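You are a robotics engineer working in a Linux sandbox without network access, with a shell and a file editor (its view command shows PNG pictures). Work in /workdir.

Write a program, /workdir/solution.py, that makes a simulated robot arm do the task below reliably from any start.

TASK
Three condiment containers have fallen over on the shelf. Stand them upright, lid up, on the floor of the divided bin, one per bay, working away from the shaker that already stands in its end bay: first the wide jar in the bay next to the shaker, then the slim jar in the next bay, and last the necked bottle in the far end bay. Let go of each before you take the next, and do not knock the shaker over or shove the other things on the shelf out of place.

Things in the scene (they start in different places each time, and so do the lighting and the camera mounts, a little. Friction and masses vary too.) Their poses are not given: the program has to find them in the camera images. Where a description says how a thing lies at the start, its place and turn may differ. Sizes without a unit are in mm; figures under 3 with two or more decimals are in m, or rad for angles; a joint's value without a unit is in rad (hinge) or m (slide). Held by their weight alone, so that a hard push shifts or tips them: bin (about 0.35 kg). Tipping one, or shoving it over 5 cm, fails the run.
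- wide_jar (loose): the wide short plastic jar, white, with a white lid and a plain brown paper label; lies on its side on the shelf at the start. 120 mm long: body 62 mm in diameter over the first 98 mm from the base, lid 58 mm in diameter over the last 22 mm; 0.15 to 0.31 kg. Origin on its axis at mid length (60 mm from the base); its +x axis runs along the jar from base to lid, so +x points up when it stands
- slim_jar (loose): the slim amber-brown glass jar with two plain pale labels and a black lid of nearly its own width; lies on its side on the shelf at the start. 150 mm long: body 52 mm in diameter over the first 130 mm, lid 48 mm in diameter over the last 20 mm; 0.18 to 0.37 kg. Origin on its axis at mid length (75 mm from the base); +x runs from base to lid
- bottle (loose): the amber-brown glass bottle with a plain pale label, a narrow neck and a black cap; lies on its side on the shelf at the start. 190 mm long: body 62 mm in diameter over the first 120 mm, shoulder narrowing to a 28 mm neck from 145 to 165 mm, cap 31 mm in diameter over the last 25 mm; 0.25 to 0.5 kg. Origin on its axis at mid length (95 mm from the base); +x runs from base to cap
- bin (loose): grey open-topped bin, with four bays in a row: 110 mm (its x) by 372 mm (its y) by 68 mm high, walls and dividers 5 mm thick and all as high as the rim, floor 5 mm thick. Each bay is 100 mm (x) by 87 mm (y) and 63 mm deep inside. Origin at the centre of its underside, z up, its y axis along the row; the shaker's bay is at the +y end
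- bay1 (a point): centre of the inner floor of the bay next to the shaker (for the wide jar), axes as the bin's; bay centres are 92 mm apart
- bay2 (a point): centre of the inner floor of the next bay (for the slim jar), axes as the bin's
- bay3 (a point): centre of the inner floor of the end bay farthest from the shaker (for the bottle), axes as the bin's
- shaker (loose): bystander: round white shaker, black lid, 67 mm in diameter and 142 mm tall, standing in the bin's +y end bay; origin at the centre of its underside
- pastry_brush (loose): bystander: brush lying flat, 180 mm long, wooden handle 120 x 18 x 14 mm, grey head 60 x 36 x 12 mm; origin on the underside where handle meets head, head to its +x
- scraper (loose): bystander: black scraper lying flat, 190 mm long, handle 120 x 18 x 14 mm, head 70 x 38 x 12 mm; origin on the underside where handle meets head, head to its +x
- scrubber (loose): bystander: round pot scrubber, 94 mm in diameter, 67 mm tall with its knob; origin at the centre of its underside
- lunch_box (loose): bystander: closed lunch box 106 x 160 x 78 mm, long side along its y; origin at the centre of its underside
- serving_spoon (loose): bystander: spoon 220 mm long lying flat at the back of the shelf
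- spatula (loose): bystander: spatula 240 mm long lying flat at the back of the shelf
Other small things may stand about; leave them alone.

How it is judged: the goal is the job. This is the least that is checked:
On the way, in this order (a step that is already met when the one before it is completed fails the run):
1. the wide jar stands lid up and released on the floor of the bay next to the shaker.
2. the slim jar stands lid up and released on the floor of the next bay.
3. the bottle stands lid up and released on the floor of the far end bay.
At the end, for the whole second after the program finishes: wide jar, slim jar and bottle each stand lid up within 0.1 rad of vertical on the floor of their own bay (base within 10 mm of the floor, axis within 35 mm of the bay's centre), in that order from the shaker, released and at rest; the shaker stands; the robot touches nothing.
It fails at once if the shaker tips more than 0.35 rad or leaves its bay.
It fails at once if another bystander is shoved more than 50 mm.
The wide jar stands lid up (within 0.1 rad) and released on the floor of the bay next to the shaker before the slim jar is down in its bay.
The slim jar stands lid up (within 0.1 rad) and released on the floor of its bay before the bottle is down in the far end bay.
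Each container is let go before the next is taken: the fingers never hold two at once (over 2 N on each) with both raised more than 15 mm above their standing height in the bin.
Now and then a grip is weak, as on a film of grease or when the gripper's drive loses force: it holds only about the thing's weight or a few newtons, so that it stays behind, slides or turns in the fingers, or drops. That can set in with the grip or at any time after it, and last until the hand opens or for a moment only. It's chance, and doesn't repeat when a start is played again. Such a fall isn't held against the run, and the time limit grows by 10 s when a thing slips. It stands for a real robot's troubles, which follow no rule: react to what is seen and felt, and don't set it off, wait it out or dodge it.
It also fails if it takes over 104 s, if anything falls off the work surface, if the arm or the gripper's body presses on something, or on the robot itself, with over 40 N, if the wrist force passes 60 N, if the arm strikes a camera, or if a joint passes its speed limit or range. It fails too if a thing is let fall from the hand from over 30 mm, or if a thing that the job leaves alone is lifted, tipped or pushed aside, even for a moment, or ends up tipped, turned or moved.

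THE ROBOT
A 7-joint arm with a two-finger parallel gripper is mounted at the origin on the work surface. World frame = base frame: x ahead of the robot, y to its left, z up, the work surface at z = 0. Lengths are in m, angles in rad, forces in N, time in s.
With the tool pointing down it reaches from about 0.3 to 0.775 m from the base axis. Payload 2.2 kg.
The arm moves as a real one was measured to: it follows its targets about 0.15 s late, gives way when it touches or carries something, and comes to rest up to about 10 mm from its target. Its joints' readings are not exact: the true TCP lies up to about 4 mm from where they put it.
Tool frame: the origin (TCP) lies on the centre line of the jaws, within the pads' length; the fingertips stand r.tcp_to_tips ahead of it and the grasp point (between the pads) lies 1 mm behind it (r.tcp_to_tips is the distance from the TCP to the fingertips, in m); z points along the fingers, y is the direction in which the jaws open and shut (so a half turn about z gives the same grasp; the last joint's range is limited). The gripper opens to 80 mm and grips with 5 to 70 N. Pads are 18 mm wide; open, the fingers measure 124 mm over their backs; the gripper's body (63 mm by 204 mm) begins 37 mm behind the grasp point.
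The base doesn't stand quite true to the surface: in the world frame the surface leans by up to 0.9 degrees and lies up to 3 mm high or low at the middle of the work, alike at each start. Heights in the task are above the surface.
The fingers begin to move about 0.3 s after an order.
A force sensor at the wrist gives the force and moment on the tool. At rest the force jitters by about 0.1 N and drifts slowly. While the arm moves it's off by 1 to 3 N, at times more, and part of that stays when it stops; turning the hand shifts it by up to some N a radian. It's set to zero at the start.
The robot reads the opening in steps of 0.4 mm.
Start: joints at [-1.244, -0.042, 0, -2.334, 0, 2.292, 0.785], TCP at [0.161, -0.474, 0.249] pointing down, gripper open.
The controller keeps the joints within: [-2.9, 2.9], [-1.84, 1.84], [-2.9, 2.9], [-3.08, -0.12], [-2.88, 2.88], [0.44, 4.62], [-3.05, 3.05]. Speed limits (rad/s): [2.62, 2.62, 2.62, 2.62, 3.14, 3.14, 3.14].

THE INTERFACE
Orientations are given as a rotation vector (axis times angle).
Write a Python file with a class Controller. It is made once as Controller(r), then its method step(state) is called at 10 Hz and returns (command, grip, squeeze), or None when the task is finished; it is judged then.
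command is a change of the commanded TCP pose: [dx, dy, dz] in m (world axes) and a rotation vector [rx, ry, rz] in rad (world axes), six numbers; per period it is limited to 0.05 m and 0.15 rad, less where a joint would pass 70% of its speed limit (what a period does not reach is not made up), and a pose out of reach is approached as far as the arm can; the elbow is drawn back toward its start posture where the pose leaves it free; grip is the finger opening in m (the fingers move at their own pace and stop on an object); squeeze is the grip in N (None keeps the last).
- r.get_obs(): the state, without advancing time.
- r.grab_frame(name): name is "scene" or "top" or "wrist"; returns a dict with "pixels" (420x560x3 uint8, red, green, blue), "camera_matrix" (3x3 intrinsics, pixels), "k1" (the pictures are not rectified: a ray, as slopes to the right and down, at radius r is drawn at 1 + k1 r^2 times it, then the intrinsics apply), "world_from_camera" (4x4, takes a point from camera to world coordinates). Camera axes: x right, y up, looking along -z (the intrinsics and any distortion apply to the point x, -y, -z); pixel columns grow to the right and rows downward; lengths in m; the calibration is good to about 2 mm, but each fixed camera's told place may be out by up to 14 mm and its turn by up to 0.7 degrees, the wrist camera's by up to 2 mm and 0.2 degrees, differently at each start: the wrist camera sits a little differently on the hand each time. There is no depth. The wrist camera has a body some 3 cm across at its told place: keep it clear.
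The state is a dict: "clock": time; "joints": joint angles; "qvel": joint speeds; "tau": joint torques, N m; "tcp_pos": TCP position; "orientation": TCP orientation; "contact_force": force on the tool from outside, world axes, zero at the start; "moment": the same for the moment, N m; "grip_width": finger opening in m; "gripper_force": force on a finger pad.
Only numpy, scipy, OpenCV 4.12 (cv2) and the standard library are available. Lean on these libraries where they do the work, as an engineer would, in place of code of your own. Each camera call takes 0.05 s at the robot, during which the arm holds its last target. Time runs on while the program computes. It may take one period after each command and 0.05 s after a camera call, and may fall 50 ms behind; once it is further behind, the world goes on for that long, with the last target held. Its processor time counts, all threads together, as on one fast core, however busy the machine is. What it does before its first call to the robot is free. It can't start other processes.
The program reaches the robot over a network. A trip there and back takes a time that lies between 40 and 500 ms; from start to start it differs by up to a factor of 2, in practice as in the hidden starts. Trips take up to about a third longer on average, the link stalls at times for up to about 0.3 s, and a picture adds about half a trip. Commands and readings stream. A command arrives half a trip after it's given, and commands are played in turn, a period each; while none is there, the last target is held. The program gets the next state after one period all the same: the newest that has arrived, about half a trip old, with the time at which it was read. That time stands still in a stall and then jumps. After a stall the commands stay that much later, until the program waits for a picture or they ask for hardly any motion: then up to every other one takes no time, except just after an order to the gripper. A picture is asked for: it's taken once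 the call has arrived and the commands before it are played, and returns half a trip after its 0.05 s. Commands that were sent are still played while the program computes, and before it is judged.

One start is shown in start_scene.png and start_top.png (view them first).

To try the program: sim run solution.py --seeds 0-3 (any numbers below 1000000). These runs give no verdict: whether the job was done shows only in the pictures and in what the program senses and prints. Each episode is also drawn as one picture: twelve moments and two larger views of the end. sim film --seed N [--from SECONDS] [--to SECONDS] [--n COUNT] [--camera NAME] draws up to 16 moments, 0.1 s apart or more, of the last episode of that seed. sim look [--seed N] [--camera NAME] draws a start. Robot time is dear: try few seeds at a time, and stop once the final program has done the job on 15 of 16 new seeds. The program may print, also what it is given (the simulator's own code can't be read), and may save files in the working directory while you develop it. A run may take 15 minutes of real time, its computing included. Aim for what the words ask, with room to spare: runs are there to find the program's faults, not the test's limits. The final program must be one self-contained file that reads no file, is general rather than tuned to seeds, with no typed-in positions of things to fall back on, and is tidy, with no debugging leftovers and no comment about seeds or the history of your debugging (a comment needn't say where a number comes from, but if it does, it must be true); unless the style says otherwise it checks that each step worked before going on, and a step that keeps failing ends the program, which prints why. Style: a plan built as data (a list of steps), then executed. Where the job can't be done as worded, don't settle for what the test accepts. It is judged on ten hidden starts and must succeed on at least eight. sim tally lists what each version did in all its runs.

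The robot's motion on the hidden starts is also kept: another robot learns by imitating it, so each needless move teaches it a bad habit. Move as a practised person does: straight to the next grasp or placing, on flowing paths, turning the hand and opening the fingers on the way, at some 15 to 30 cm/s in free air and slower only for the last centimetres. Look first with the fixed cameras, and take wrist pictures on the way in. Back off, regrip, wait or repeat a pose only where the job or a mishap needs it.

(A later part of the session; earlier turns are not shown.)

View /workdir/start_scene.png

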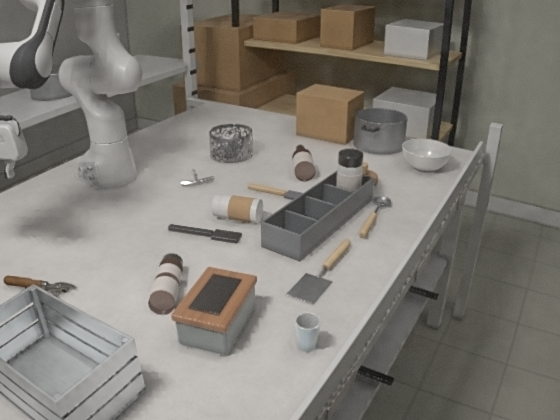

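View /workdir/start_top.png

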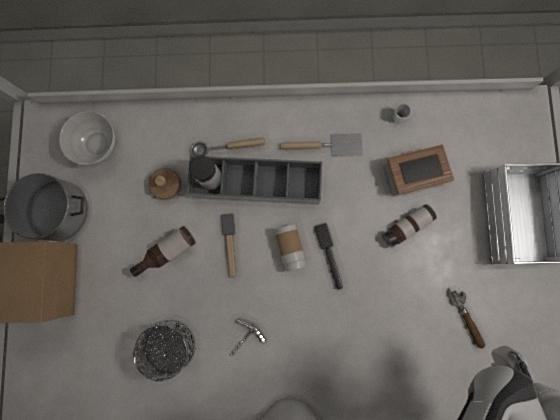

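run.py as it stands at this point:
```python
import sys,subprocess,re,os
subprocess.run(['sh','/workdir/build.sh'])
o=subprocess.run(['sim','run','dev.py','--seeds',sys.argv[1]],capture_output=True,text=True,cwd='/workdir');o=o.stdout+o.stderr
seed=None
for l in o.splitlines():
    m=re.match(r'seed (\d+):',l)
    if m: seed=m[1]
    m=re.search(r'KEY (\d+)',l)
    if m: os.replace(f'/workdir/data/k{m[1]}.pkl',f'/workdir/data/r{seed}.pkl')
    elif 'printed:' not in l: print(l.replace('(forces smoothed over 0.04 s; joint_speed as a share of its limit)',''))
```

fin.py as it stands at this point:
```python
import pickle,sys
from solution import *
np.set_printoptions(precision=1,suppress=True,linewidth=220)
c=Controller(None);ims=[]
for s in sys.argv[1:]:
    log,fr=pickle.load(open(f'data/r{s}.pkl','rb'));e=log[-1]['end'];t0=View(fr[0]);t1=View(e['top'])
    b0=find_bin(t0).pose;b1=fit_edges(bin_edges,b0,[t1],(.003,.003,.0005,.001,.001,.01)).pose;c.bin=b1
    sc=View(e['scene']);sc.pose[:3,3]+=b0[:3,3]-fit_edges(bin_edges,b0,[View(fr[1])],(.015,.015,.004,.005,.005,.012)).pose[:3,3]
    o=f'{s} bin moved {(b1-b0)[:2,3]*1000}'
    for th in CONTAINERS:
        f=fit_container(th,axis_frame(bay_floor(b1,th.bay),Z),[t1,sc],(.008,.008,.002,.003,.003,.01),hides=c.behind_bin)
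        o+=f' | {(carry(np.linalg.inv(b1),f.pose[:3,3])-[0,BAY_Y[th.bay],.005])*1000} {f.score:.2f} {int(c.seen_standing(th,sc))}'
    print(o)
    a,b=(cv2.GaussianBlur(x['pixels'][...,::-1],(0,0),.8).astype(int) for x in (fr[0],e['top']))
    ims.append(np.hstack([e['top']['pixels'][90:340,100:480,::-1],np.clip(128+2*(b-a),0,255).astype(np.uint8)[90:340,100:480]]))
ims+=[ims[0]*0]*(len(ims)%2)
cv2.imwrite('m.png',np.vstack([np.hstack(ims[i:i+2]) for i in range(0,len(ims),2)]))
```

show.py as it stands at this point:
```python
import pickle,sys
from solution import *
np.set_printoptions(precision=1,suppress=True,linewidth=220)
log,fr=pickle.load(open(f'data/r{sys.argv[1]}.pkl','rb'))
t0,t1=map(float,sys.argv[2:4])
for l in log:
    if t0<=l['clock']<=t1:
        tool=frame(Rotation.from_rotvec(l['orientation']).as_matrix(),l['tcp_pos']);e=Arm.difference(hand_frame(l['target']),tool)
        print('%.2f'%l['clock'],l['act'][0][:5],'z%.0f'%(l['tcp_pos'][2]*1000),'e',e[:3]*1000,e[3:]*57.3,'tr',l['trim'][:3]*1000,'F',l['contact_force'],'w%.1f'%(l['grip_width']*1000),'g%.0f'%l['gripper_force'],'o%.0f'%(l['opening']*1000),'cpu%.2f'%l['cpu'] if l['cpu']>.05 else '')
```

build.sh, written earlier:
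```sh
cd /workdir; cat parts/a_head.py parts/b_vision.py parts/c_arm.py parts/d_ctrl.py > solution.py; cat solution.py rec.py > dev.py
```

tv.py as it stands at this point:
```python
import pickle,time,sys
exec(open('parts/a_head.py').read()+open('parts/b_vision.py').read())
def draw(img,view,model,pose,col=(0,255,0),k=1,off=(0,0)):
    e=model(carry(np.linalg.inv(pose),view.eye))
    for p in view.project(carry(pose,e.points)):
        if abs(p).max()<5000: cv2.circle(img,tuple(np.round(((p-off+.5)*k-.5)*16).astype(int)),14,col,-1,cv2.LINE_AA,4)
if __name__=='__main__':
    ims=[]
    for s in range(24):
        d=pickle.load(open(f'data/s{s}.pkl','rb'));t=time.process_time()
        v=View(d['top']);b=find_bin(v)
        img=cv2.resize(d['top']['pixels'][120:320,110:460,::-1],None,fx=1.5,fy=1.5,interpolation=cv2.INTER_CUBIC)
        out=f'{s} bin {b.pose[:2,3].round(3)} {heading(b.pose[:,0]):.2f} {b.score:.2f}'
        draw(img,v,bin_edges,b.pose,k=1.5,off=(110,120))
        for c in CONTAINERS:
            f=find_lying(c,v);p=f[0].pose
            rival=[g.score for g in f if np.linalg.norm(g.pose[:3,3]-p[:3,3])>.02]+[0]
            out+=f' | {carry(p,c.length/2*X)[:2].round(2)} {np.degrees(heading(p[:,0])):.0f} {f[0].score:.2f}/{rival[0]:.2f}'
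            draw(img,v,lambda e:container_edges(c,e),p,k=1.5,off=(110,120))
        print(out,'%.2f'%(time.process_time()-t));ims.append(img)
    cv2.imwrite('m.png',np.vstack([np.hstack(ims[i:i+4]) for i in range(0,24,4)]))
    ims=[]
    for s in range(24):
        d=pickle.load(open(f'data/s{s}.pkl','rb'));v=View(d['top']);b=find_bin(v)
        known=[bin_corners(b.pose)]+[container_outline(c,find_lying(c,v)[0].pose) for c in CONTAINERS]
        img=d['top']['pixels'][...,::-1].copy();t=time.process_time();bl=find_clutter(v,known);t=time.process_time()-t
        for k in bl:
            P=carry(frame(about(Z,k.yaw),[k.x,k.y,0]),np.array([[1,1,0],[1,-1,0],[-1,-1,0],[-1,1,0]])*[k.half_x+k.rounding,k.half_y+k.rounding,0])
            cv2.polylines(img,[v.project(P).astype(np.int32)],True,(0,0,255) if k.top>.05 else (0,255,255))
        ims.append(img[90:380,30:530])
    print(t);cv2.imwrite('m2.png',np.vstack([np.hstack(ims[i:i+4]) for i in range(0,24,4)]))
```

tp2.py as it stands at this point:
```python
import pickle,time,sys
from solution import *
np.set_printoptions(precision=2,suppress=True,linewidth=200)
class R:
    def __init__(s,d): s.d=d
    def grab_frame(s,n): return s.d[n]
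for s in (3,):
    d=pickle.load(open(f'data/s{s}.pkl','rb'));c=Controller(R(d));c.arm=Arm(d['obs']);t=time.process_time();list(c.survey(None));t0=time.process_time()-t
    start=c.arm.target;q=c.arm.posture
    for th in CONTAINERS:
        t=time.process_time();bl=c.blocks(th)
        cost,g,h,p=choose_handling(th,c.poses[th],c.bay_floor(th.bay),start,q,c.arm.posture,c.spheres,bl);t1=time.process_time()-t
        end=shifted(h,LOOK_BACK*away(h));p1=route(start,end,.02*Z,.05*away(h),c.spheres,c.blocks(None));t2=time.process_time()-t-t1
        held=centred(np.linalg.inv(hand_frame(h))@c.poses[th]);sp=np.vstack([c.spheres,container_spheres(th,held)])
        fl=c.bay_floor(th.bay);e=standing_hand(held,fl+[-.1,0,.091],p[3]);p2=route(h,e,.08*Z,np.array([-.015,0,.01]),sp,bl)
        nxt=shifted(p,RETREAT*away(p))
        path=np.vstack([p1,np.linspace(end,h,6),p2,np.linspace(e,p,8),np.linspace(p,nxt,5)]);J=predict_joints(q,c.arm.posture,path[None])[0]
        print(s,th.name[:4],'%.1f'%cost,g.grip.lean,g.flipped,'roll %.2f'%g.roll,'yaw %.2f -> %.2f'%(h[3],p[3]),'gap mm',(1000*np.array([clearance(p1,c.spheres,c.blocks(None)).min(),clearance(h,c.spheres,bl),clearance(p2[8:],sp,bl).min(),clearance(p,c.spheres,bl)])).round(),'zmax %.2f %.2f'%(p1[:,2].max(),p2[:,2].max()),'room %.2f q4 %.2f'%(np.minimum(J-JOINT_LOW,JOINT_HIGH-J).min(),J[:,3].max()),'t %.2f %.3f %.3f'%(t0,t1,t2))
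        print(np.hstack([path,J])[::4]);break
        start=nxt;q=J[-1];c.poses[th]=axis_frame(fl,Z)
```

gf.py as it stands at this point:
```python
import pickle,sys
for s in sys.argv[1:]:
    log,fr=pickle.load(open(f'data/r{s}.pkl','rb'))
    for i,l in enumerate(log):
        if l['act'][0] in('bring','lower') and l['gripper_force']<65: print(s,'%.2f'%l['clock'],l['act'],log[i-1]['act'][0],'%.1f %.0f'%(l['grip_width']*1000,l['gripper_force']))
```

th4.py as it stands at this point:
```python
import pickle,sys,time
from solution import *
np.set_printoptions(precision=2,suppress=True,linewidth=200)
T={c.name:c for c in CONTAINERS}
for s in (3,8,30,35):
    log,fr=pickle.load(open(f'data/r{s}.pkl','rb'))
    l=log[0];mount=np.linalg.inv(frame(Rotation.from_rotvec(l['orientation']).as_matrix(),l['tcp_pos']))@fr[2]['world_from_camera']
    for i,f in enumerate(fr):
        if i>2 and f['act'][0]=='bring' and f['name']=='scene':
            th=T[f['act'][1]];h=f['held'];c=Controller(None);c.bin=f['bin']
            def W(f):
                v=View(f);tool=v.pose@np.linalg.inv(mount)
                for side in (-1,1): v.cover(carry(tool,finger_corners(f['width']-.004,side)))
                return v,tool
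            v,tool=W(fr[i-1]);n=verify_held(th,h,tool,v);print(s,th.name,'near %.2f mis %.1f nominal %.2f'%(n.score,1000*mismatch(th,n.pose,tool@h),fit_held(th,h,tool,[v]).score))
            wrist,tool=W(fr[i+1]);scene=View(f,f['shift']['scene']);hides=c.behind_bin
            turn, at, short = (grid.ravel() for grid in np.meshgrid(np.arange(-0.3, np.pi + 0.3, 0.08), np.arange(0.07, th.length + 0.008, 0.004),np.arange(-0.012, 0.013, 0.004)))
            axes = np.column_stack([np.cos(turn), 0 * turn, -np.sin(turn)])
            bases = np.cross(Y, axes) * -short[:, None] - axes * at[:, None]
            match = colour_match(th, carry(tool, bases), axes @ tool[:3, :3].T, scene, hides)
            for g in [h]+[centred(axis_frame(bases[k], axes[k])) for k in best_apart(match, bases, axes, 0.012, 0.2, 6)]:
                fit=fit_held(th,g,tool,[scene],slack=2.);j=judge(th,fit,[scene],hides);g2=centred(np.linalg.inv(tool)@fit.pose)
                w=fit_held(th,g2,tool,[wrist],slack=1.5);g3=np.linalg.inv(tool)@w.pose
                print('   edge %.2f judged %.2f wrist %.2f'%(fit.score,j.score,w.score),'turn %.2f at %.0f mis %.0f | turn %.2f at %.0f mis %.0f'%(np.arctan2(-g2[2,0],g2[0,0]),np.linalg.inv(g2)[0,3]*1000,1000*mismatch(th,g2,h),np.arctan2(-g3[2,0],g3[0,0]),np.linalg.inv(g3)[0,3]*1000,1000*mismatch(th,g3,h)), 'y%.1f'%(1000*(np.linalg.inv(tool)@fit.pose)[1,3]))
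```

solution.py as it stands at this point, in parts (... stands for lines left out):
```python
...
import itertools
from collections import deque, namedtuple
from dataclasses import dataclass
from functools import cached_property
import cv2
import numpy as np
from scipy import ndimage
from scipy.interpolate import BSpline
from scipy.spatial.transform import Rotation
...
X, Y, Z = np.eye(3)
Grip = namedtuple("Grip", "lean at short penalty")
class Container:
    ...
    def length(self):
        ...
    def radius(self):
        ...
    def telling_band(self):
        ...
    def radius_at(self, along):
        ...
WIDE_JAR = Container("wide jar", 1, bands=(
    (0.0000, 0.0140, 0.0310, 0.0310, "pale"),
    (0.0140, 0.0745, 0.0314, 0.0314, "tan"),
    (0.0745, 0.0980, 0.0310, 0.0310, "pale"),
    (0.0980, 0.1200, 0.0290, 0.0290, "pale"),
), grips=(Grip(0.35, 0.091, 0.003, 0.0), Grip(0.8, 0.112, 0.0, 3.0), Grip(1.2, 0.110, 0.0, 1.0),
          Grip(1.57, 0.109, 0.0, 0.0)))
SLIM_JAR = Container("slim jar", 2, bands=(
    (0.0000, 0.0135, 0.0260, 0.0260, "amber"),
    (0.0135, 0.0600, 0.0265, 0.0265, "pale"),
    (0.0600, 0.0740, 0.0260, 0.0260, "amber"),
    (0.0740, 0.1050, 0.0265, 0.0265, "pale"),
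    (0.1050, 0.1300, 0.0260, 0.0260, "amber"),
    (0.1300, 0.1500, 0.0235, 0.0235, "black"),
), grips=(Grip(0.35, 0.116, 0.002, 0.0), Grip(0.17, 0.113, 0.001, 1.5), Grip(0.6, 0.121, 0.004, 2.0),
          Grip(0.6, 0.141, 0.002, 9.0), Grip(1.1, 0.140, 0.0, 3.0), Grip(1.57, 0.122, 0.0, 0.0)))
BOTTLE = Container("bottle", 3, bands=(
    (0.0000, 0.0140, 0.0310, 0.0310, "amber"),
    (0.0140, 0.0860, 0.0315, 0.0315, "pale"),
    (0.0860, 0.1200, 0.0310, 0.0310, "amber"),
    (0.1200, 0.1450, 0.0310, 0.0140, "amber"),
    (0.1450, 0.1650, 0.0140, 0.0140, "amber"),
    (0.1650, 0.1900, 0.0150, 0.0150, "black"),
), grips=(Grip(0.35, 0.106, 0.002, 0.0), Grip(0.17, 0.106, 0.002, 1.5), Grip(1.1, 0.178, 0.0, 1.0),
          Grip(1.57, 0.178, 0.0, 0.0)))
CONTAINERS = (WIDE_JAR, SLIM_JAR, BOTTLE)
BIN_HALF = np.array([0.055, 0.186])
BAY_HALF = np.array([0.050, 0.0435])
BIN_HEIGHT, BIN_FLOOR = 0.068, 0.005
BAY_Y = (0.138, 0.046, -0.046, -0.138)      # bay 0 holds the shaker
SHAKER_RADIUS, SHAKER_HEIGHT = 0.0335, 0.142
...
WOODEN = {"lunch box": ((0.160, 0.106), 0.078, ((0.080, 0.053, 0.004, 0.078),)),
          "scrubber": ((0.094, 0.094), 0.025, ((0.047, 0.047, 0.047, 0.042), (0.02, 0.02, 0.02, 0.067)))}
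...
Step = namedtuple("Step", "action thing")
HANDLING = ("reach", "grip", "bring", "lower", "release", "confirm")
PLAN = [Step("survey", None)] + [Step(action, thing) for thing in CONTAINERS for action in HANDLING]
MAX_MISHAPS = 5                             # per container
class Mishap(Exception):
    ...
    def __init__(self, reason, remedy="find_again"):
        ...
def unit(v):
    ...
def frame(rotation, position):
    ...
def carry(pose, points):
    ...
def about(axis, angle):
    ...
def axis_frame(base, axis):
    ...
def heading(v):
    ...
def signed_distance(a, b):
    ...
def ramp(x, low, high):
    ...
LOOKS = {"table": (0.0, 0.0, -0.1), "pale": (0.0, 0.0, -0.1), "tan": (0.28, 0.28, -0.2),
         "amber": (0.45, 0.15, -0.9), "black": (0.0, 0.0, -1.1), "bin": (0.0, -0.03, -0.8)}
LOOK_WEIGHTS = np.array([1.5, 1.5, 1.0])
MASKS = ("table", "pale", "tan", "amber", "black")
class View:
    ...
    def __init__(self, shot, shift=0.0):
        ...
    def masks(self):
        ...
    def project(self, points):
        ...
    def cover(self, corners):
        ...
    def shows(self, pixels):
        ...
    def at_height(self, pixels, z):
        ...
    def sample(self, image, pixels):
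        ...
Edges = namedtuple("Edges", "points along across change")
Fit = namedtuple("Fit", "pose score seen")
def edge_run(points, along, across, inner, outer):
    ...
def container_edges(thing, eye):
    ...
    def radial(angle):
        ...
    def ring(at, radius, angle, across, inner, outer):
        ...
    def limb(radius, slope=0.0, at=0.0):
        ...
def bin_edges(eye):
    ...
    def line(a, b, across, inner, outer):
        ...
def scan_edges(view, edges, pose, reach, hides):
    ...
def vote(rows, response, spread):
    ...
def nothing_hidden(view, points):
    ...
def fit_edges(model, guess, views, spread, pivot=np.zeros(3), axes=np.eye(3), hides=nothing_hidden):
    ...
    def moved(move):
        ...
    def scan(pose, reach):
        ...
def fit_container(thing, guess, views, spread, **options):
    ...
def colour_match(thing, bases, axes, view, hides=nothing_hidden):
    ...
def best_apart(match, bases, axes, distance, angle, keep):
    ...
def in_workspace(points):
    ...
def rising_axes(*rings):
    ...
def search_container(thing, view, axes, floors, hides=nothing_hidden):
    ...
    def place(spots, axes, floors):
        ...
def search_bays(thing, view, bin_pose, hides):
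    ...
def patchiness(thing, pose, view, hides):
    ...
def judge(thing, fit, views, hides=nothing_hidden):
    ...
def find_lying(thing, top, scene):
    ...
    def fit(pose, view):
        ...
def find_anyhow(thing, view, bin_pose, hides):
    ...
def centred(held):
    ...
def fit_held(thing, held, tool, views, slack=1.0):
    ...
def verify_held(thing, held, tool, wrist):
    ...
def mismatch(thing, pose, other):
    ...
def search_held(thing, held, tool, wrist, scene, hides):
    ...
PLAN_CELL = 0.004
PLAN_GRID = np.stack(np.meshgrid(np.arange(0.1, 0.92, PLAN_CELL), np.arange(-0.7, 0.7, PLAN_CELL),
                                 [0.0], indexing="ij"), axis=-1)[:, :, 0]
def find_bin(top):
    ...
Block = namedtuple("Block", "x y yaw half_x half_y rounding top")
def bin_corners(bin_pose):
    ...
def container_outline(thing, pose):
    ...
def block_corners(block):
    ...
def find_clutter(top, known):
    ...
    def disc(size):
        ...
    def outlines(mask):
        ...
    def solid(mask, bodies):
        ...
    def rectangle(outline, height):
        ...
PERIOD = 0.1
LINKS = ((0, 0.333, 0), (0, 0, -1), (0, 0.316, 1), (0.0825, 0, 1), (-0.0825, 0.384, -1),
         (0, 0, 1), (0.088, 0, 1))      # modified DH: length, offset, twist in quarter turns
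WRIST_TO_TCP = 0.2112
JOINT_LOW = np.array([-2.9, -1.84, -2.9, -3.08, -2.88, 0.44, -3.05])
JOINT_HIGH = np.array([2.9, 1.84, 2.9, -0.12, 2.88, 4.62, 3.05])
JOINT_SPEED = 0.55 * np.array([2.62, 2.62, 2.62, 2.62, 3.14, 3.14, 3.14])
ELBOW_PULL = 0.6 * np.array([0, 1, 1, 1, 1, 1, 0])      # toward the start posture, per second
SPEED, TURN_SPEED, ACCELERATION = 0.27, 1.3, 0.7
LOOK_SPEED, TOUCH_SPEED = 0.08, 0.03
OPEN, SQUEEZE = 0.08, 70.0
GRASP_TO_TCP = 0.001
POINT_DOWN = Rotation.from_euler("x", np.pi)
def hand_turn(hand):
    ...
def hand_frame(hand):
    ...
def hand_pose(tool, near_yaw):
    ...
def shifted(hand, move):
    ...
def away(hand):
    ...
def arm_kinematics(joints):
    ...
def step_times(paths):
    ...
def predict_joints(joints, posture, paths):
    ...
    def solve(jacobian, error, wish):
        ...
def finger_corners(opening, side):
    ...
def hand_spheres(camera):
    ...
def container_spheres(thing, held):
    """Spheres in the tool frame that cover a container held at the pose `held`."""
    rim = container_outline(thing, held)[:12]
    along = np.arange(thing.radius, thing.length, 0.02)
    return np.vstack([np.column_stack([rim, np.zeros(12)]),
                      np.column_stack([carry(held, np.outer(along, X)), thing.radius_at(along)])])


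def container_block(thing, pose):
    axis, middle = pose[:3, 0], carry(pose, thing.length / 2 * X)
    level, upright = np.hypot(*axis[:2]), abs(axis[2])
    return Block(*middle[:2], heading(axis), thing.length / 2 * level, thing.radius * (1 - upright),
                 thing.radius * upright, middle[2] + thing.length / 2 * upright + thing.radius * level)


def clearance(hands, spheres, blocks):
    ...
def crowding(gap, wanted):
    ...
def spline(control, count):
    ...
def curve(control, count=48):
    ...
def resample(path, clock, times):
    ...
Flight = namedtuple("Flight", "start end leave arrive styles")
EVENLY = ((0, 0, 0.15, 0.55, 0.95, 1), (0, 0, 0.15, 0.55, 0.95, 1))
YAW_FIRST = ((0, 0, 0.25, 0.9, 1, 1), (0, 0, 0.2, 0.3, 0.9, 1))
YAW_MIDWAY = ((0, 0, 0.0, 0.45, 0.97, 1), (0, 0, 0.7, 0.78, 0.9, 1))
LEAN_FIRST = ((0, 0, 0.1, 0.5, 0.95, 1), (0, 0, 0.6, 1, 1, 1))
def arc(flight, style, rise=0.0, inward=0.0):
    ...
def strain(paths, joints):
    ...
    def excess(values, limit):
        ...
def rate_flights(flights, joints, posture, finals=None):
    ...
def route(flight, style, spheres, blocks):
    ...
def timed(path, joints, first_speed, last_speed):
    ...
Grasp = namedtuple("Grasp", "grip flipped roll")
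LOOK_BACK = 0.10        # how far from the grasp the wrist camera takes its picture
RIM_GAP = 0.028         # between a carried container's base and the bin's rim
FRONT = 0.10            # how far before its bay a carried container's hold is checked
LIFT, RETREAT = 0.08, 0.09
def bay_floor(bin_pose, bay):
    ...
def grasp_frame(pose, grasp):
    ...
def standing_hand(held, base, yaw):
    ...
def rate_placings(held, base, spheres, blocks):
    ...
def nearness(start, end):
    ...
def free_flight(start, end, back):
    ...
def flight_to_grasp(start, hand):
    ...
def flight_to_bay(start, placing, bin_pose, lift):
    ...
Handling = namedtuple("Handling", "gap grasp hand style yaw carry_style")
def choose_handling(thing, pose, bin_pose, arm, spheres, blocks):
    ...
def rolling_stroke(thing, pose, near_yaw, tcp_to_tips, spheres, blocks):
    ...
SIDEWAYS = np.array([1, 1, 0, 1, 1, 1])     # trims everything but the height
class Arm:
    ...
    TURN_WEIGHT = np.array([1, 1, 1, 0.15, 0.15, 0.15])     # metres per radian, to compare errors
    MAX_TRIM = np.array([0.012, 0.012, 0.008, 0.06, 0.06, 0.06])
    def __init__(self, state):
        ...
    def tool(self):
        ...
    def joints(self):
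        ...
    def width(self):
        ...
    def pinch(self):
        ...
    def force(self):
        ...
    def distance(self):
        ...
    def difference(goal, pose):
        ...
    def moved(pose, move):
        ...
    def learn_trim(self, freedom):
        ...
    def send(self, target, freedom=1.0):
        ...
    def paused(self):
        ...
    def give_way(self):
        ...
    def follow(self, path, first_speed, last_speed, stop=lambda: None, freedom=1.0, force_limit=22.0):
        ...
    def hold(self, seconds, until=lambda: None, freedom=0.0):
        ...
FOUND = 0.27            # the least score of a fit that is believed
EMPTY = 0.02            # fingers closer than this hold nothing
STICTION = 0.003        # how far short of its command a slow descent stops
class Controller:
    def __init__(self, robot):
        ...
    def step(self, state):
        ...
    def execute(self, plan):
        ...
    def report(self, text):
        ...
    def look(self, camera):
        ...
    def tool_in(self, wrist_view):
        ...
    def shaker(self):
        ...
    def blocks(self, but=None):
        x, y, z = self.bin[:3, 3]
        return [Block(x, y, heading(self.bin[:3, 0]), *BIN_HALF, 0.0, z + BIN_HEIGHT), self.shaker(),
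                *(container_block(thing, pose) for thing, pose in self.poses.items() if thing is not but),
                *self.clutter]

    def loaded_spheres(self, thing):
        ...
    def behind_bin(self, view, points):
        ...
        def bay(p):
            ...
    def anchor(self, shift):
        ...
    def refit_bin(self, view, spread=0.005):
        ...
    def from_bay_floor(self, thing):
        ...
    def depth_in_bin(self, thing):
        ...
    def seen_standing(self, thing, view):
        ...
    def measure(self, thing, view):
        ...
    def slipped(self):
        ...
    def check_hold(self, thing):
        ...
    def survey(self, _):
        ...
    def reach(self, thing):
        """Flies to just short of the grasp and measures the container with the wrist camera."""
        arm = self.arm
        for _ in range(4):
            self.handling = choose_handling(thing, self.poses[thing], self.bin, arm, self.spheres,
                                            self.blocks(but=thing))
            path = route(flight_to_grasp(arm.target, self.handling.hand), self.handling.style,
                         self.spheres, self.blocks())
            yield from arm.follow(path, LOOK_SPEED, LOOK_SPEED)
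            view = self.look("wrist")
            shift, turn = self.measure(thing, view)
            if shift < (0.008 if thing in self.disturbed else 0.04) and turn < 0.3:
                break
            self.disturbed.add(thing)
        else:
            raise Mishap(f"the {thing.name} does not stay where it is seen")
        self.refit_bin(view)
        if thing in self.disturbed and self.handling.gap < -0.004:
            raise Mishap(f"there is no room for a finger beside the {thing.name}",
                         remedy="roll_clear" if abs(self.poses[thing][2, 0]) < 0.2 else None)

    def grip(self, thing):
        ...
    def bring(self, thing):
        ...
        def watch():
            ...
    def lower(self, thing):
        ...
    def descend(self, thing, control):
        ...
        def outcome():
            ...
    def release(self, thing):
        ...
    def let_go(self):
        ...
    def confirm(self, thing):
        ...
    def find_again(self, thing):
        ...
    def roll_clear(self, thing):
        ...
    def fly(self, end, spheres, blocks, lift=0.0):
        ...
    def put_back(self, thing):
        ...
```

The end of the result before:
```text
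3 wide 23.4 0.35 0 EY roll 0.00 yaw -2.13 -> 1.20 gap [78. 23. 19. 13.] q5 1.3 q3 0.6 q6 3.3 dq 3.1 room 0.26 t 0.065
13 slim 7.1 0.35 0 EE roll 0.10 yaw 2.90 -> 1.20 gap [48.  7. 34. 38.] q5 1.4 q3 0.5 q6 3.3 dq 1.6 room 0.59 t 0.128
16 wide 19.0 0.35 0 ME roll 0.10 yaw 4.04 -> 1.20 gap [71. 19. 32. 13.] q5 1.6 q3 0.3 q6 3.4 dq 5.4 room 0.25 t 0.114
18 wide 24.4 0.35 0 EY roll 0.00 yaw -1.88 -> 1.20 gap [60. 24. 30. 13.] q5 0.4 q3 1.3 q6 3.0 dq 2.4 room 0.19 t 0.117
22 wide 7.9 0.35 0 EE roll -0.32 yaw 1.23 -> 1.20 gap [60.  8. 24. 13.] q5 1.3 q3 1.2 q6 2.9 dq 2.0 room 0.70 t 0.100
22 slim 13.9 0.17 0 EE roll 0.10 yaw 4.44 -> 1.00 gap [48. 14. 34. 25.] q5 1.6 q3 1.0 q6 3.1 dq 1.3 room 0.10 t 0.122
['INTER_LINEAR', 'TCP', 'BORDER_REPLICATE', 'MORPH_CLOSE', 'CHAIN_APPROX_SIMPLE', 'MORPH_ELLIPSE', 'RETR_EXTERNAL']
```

```bash
cd /workdir && python3 run.py 40-43; python3 summ.py 40 41 42 43 | grep -E "grasp|==|room"; python3 fin.py 40 41 42 43; python3 gf.py 40 41 42 43
```

View /workdir/m.png

```text
seed 40: ran (33.99 s, 0.47 s of it while the program computed)
  peaks : {'wrist_N': 6.08, 'joint_speed': 0.52}
      plan wide jar gap 21.8 (0.35, 0.091, 0.003, 0.0) (0, 0) [ 0.5  -0.24  0.03  1.57  0.    0.35] yaw 1.4
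      plan slim jar gap 17.0 (0.17, 0.113, 0.001, 1.5) (0, 0) [ 0.44 -0.02  0.02  2.48  0.    0.17] yaw 1.2
      plan bottle gap 17.9 (0.35, 0.106, 0.002, 0.0) (0, 0) [0.54 0.35 0.03 0.99 0.   0.35] yaw 1.2
    31.6 s: all three containers stand in their bays
seed 41: ran (37.89 s, 0.37 s of it while the program computed)
  peaks : {'wrist_N': 6.45, 'joint_speed': 0.55}
      plan wide jar gap 14.2 (0.35, 0.091, 0.003, 0.0) (0, 0.2) [0.44 0.31 0.03 4.46 0.2  0.35] yaw 1.4
      plan slim jar gap 21.4 (0.35, 0.116, 0.002, 0.0) (0, 0) [ 0.42 -0.33  0.03 -2.55 -0.    0.35] yaw 1.2
      plan bottle gap 21.2 (0.35, 0.106, 0.002, 0.0) (0, 0.1) [0.45 0.02 0.03 1.77 0.1  0.35] yaw 1.0
    35.9 s: all three containers stand in their bays
seed 42: ran (38.03 s, 0.53 s of it while the program computed)
  peaks : {'wrist_N': 6.34, 'joint_speed': 0.56}
      plan wide jar gap 24.5 (0.35, 0.091, 0.003, 0.0) (0, 0) [ 0.51  0.27  0.03 -1.25  0.    0.35] yaw 1.6
      plan slim jar gap 20.7 (0.35, 0.116, 0.002, 0.0) (0, 0) [ 0.45 -0.29  0.03  2.05 -0.    0.35] yaw 1.0
      plan bottle gap 14.7 (0.35, 0.106, 0.002, 0.0) (0, -0.2) [ 0.46 -0.03  0.03  1.58 -0.2   0.35] yaw 0.6
    31.4 s: the bottle has moved in the fingers
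    35.6 s: all three containers stand in their bays
seed 43: ran (35.31 s, 0.32 s of it while the program computed)
  peaks : {'wrist_N': 6.52, 'joint_speed': 0.55}
      plan wide jar gap 24.5 (0.35, 0.091, 0.003, 0.0) (0, 0) [ 0.52  0.32  0.03 -1.18  0.    0.35] yaw 1.4
      plan slim jar gap -1.1 (0.17, 0.113, 0.001, 1.5) (0, -0.2) [ 0.53 -0.22  0.03  1.07 -0.2   0.17] yaw 1.0
      plan bottle gap 18.2 (0.35, 0.106, 0.002, 0.0) (0, 0.1) [ 0.45 -0.04  0.03  1.33  0.1   0.35] yaw 0.8
    33.0 s: all three containers stand in their bays
seed 40 drawn, picture: /workdir/pics/film_54_40.png
seed 41 drawn, picture: /workdir/pics/film_54_41.png
seed 42 drawn, picture: /workdir/pics/film_54_42.png
seed 43 drawn, picture: /workdir/pics/film_54_43.png
4 run
== seed 40
 5.9 grasp wide e [-1.9  2.  -0.4] [ 0.9  0.1 -0.6] dF [-0.5  0.1  1.7] w 64.3 | place [ 1.2  0.5 -2.4] tilt 0.020 dFz 6.5
 15.2 grasp slim e [-3.2 -0.3 -0.1] [0.4 0.4 0.4] dF [-0.9  1.2  2.2] w 53.7 | place [ 2.6  1.4 -0.5] tilt 0.015 dFz 9.7
 25.8 grasp bott e [-2.6 -0.1  2. ] [0.8 0.5 0.3] dF [0.1 0.1 0.3] w 63.5 | place [-0.5  3.8 -0. ] tilt 0.021 dFz 8.4
  room 0.39 trim max [ 8.1  4.9  3.7 37.3 25.3 26.5]
== seed 41
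 7.8 grasp wide e [-0.6 -1.1  1.1] [ 0.   0.1 -0.5] dF [ 0.6 -0.4  1.9] w 65.0 | place [-0.8  5.6 -2.4] tilt 0.012 dFz 4.3
 20.1 grasp slim e [-2.4  0.7 -0.3] [-0.2  0.9  0.8] dF [ 1.3 -0.1  1.7] w 55.2 | place [ 2.3 -0.3 -1. ] tilt 0.016 dFz 4.8
 31.0 grasp bott e [-1.4  0.1 -0.6] [ 0.3  0.3 -0.2] dF [ 0.7  0.6 -0.2] w 65.8 | place [ 3.   4.  -0.3] tilt 0.027 dFz 5.9
  room 0.09 trim max [ 7.6  8.8  3.7 34.9 25.6 40.2]
== seed 42
 7.0 grasp wide e [-1.1  0.5 -0.5] [ 0.2 -0.   0.2] dF [0.1 0.4 0.6] w 67.7 | place [-0.3  2.4 -6.2] tilt 0.021 dFz 6.3
 18.8 grasp slim e [-4.6  2.   0.9] [0.3 0.4 0.8] dF [-1.5 -0.5  1.8] w 54.4 | place [ 2.5 -4.7 -4.1] tilt 0.027 dFz 8.2
 28.9 grasp bott e [-2.2  0.2 -0.2] [ 0.2  0.4 -0.2] dF [-0.2 -0.4  0.6] w 64.3 | place [ 0.8  2.2 -0.2] tilt 0.008 dFz 9.2
  room 0.42 trim max [ 8.9  7.1  4.4 37.4 30.2 21.3]
== seed 43
 6.7 grasp wide e [-1.   0.2 -0.6] [0.2 0.  0.1] dF [ 1.5 -0.8  2.3] w 63.5 | place [ 1.7  3.8 -3.2] tilt 0.015 dFz 7.3
 18.3 grasp slim e [-2.   0.4 -0.5] [0.3 0.3 0.8] dF [-0.2  0.3  0.6] w 52.5 | place [ 2.6  2.9 -1.5] tilt 0.029 dFz 10.0
 28.2 grasp bott e [-2.6  1.9 -0.6] [ 1.1  0.5 -0.3] dF [-0.3  0.   0. ] w 63.5 | place [ 1.7  2.3 -0.3] tilt 0.018 dFz 7.3
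  room 0.63 trim max [ 9.   8.8  5.4 32.6 31.4 19.6]
40 bin moved [0.1 0.4] | [ 8.5 -7.4  2.1] 0.48 0 | [7.5 2.  5. ] 0.58 1 | [3.1 4.7 2.7] 0.58 1
41 bin moved [ 0.4 -0. ] | [4.9 2.6 2.3] 0.48 1 | [ 8.8 -3.9  5.2] 0.49 1 | [6.9 1.8 4.2] 0.60 1
42 bin moved [-0.6 -0.5] | [5.5 0.3 2.5] 0.43 0 | [ 9.4 -3.2  6.2] 0.45 1 | [ 1.  -3.   3.9] 0.45 1
43 bin moved [ 0.5 -0.5] | [6.9 1.1 2. ] 0.44 0 | [8.3 1.9 5.7] 0.53 1 | [ 9.3 -5.   4.1] 0.62 1
```

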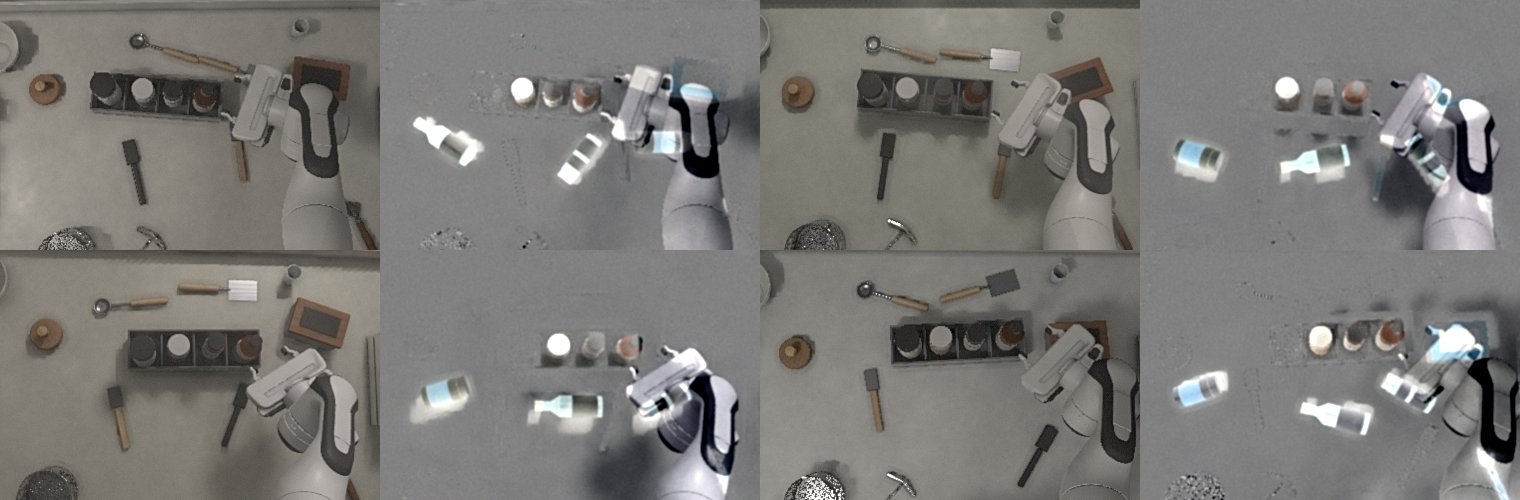

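```bash
cd /workdir && cat > t43.py <<'E'
import pickle,sys,time
from solution import *
np.set_printoptions(precision=3,suppress=True,linewidth=200)
class R:
    def __init__(s,fr): s.fr=list(fr)
    def grab_frame(s,n): return s.fr.pop(0)
log,fr=pickle.load(open('data/r43.pkl','rb'));c=Controller(R(fr));a=c.arm=Arm(log[0]);list(c.survey(None))
th=SLIM_JAR
for g in th.grips[:5]:
  for roll in (0,-.1,-.2,-.32):
    h=hand_pose(grasp_frame(c.poses[th],Grasp(g,0,roll)),.5);bl=c.blocks(th)
    gs=[clearance(h[None]+np.pad(away(h),(0,3))*np.array([0,.03,.1])[:,None],c.spheres,[b]).min() for b in bl];k=np.argsort(gs)[:2]
    print(g[:2],roll,[(int(i),round(gs[i]*1000)) for i in k])
for i,b in enumerate(bl): print(i,np.array(b))
im=fr[0]['pixels'][...,::-1].copy();v=View(fr[0])
for b in bl: cv2.polylines(im,[cv2.convexHull(v.project(block_corners(b)[::2]).astype(np.int32))],True,(0,255,0),1)
f=[f for f in fr if f['act']==('reach','slim jar')][0]
l2,f2=pickle.load(open('data/r42.pkl','rb'));g=[x['pixels'][...,::-1] for x in f2 if x['act']==('bring','bottle')]
cv2.imwrite('m.png',np.vstack([np.hstack([cv2.resize(im[100:310,200:480],(560,420)),f['pixels'][...,::-1],g[0]]),np.hstack([g[1],g[2],g[-1]])]))
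E
python3 t43.py; python3 show.py 43 16.8 19.5 | cut -c1-130 | awk 'NR%2'
```

View /workdir/m.png

```text
(0.35, 0.116) 0 [(0, -15), (3, 8)]
(0.35, 0.116) -0.1 [(0, -8), (3, 5)]
(0.35, 0.116) -0.2 [(0, -5), (3, 1)]
(0.35, 0.116) -0.32 [(3, -6), (0, 0)]
(0.17, 0.113) 0 [(0, -10), (3, 6)]
(0.17, 0.113) -0.1 [(0, -2), (3, 2)]
(0.17, 0.113) -0.2 [(3, -1), (0, 5)]
(0.17, 0.113) -0.32 [(3, -9), (0, 3)]
(0.6, 0.121) 0 [(0, -31), (3, 11)]
(0.6, 0.121) -0.1 [(0, -28), (3, 6)]
(0.6, 0.121) -0.2 [(0, -25), (3, 2)]
(0.6, 0.121) -0.32 [(0, -21), (3, -5)]
(0.6, 0.141) 0 [(0, -38), (3, 13)]
(0.6, 0.141) -0.1 [(0, -36), (3, 3)]
(0.6, 0.141) -0.2 [(0, -35), (3, -2)]
(0.6, 0.141) -0.32 [(0, -32), (3, -6)]
(1.1, 0.14) 0 [(0, -50), (1, -23)]
(1.1, 0.14) -0.1 [(0, -51), (1, -29)]
(1.1, 0.14) -0.2 [(0, -51), (1, -36)]
(1.1, 0.14) -0.32 [(0, -51), (1, -43)]
0 [ 0.644 -0.046  0.068  0.055  0.186  0.     0.068]
1 [0.634 0.092 0.068 0.012 0.007 0.034 0.147]
2 [ 0.505  0.347 -1.178  0.06   0.031  0.     0.062]
3 [ 0.439 -0.042  1.327  0.095  0.031  0.     0.062]
4 [0.61  0.42  2.396 0.    0.    0.047 0.042]
5 [0.61  0.42  2.396 0.    0.    0.02  0.067]
6 [ 0.653 -0.381  1.643  0.076  0.049  0.004  0.078]
7 [0.193 0.349 2.124 0.053 0.039 0.039 0.1  ]
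8 [0.398 0.71  0.096 0.079 0.053 0.053 0.1  ]
9 [ 0.061 -0.626  2.645  0.075  0.026  0.026  0.015]
10 [0.248 0.104 0.821 0.033 0.01  0.01  0.015]
11 [ 0.268 -0.502  0.344  0.079  0.012  0.012  0.015]
12 [ 0.329 -0.279  2.614  0.089  0.011  0.011  0.015]
13 [ 0.439 -0.746  1.954  0.013  0.008  0.008  0.015]
14 [0.451 0.182 0.203 0.111 0.01  0.01  0.015]
15 [0.608 0.62  3.122 0.022 0.013 0.013 0.015]
16 [ 0.8   -0.056  1.872  0.111  0.01   0.01   0.015]
17 [0.781 0.147 1.258 0.102 0.013 0.013 0.015]
16.87 grip z48 e [  5.4  -5.9 -21. ] [-0.3 -0.5  0.2] tr [ 6.7 -1.6 -3. ] F [-0.7 -0.5  0.1] w80.1 g0 o80 
17.06 grip z40 e [  4.   -3.5 -12.7] [-0.1 -0.5  0.1] tr [ 6.9 -1.7 -2.8] F [-1.7 -1.4  0.3] w80.1 g0 o80 
17.27 grip z31 e [ 1.9 -1.1 -3.8] [ 0.1 -0.4 -0.1] tr [ 7.2 -1.5 -2.7] F [-0.9 -1.  -0.6] w80.1 g0 o80 
17.47 grip z27 e [-0.   0.6  0.4] [ 0.4 -0.2 -0.4] tr [ 7.  -1.3 -2.6] F [-1.2 -1.3 -0.3] w80.1 g0 o0 
17.67 grip z27 e [-1.1  1.  -0. ] [ 0.6 -0.1 -0.4] tr [ 6.5 -1.  -2.6] F [-1.1 -0.8 -0.3] w80.1 g0 o0 
17.86 grip z27 e [-1.6  0.8 -0.4] [ 0.5  0.  -0.1] tr [ 6.5 -1.  -2.6] F [-1.  -0.8  0.2] w80.1 g0 o0 
18.07 grip z28 e [-1.9  0.6 -0.6] [0.4 0.2 0.4] tr [ 6.5 -1.  -2.6] F [-0.8 -0.9 -0.3] w72.2 g0 o0 
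18.27 grip z28 e [-2.   0.4 -0.5] [0.3 0.3 0.8] tr [ 6.5 -1.  -2.6] F [-1.2 -0.7  0. ] w52.5 g0 o0 
18.48 bring z28 e [-2.1  0.8 18.9] [0.7 0.1 1.1] tr [ 5.3 -0.8 -2.8] F [-1.  -0.7  0.2] w49.9 g70 o0 
18.67 bring z28 e [-1.8  5.1 62.1] [ 5.2 -1.7  1.9] tr [ 4.7 -0.6 -3. ] F [-1.3 -0.8  0.2] w49.9 g70 o0 
18.88 bring z28 e [-1.1 13.5 93.3] [14.5 -5.6  3.1] tr [ 4.4 -0.5 -3.1] F [-1.5 -0.7 -2.7] w49.9 g70 o0 
19.07 bring z44 e [-7.9 24.1 95.9] [24.5 -8.6  3.9] tr [ 3.8 -0.3 -3.2] F [-1.7  0.6 -5.3] w49.9 g70 o0 
19.27 bring z86 e [-12.9  31.3  70.3] [ 31.7 -11.5   4.8] tr [ 2.6 -0.1 -3.1] F [ 1.6 -2.1 -3.3] w49.9 g70 o0 
19.47 bring z118 e [-4.4 38.9 58.1] [ 35.3 -14.5   4.2] tr [ 2.   0.3 -2.9] F [-2.2  1.  -2.6] w49.9 g70 o0
```

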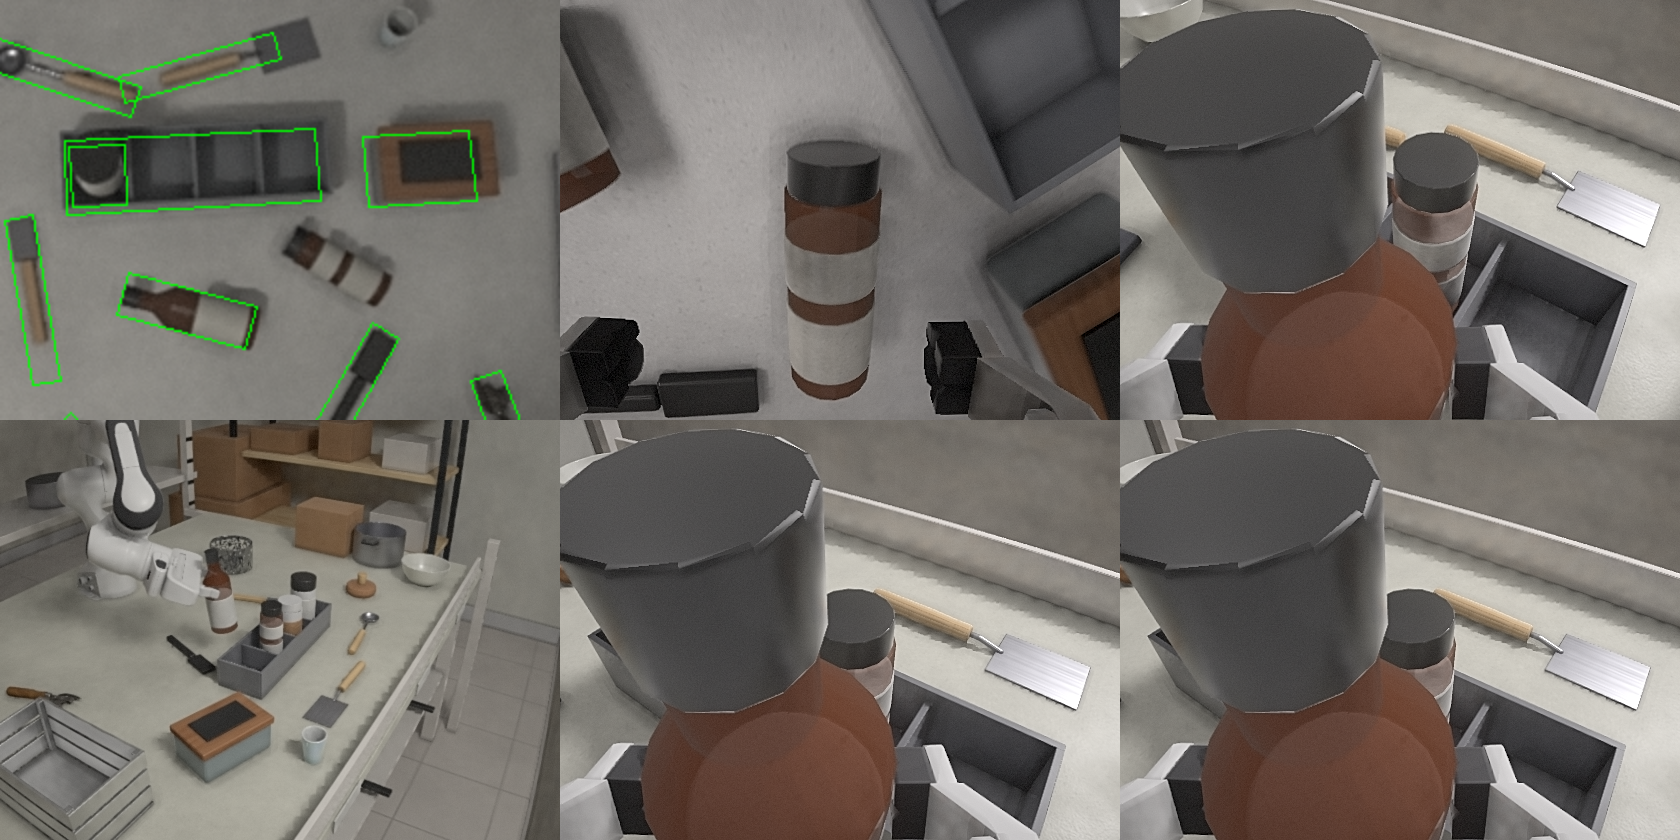

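```bash
cd /workdir && python3 - <<'E'
def sub(p,pairs):
    s=open(p).read()
    for a,b in pairs:
        assert s.count(a)==1,(p,a,s.count(a)); s=s.replace(a,b)
    open(p,'w').write(s)
sub('parts/c_arm.py',[('''def container_block(thing, pose):
''','''def container_blocks(thing, pose):
    """A wide low block and a narrow high one that together cover a container."""
'''),('''    return Block(*middle[:2], heading(axis), thing.length / 2 * level, thing.radius * (1 - upright),
                 thing.radius * upright, middle[2] + thing.length / 2 * upright + thing.radius * level)
''','''    return [Block(*middle[:2], heading(axis), thing.length / 2 * level, wide * thing.radius * (1 - upright),
                  thing.radius * upright, middle[2] + thing.length / 2 * upright + high * thing.radius * level)
            for wide, high in ((1.0, 0.71), (0.71, 1.0))]
'''.replace('''thing.length / 2 * level, wide * thing.radius * (1 - upright),
                  thing.radius * upright, middle[2] + thing.length / 2 * upright + high * thing.radius * level)''','''half * level, wide * thing.radius * (1 - upright),
                  thing.radius * upright, middle[2] + half * upright + high * thing.radius * level)''')),
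('''    level, upright = np.hypot(*axis[:2]), abs(axis[2])
''','''    half, level, upright = thing.length / 2, np.hypot(*axis[:2]), abs(axis[2])
''')])
sub('parts/d_ctrl.py',[('''                *(container_block(thing, pose) for thing, pose in self.poses.items() if thing is not but),
''','''                *(block for thing, pose in self.poses.items() if thing is not but
                  for block in container_blocks(thing, pose)),
'''),
('''        if thing in self.disturbed and self.handling.gap < -0.004:
            raise Mishap(f"there is no room for a finger beside the {thing.name}",
                         remedy="roll_clear" if abs(self.poses[thing][2, 0]) < 0.2 else None)
''','''        can_roll = abs(self.poses[thing][2, 0]) < 0.2
        if thing in self.disturbed and self.handling.gap < (0.001 if can_roll else -0.004):
            raise Mishap(f"there is no room for the hand beside the {thing.name}",
                         remedy="roll_clear" if can_roll else None)
''')])
sub('parts/a_head.py',[('''Grip(0.17, 0.113, 0.001, 1.5), Grip(0.6, 0.121, 0.004, 2.0),
          Grip(0.6, 0.141, 0.002, 9.0), Grip(1.1, 0.140, 0.0, 3.0), Grip(1.57, 0.122, 0.0, 0.0)))''','''Grip(0.17, 0.113, 0.001, 1.5), Grip(0.17, 0.112, 0.004, 3.0),
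          Grip(0.6, 0.121, 0.004, 2.0), Grip(0.6, 0.141, 0.002, 9.0), Grip(1.1, 0.140, 0.0, 3.0),
          Grip(1.57, 0.122, 0.0, 0.0)))''')])
E
sh build.sh; cat > tp2.py <<'E'
import pickle,sys,glob,re
from solution import *
class R:
    def __init__(s,d): s.d=d
    def grab_frame(s,n): return s.d[n]
G=[]
for s in list(range(24))+[30,31,32,33,34,35,40,41,42,43]:
    if s<24: d=pickle.load(open(f'data/s{s}.pkl','rb'))
    else:
        log,fr=pickle.load(open(f'data/r{s}.pkl','rb'));d={f['name']:f for f in fr[:3]};d['obs']=log[0]
    c=Controller(R(d));a=c.arm=Arm(d['obs']);list(c.survey(None))
    for th in CONTAINERS:
        H=choose_handling(th,c.poses[th],c.bin,a,c.spheres,c.blocks(th));G.append(H.gap)
        if H.gap<.011 or H.grasp.grip.penalty>1.6 or H.grasp.flipped: print(s,th.name,'%.1f'%(H.gap*1000),tuple(H.grasp.grip),H.grasp[1:])
        c.poses[th]=axis_frame(bay_floor(c.bin,th.bay),Z)
print(np.percentile(G,[0,5,25,50])*1000)
log,fr=pickle.load(open('data/r42.pkl','rb'));hs=[l['held'] for l in log if l['act'][1]=='bottle' and l['act'][0] in('bring','lower')]
for h in (hs[0],hs[-1]): print('turn %.2f at %.0f'%(np.arctan2(-h[2,0],h[0,0]),np.linalg.inv(h)[0,3]*1000))
E
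python3 tp2.py; awk 'length>110{print FILENAME":"FNR": "length}' parts/*.py; python3 -m pyflakes solution.py
```

```text
12 slim jar 10.7 (0.17, 0.113, 0.001, 1.5) (0, 0.1)
12 bottle 8.5 (0.17, 0.106, 0.002, 1.5) (0, -0.32)
13 slim jar 7.1 (0.35, 0.116, 0.002, 0.0) (0, 0.1)
15 slim jar 8.2 (0.35, 0.116, 0.002, 0.0) (0, 0.2)
22 wide jar 7.9 (0.35, 0.091, 0.003, 0.0) (0, -0.32)
31 slim jar 11.5 (0.17, 0.112, 0.004, 3.0) (0, -0.2)
33 wide jar 6.8 (0.35, 0.091, 0.003, 0.0) (0, 0.32)
34 slim jar 11.5 (0.17, 0.112, 0.004, 3.0) (0, 0.2)
43 slim jar 0.7 (0.17, 0.112, 0.004, 3.0) (0, -0.1)
[ 0.70709324  8.59524366 14.18236637 18.78427714]
turn 0.35 at 106
turn 0.50 at 105
```

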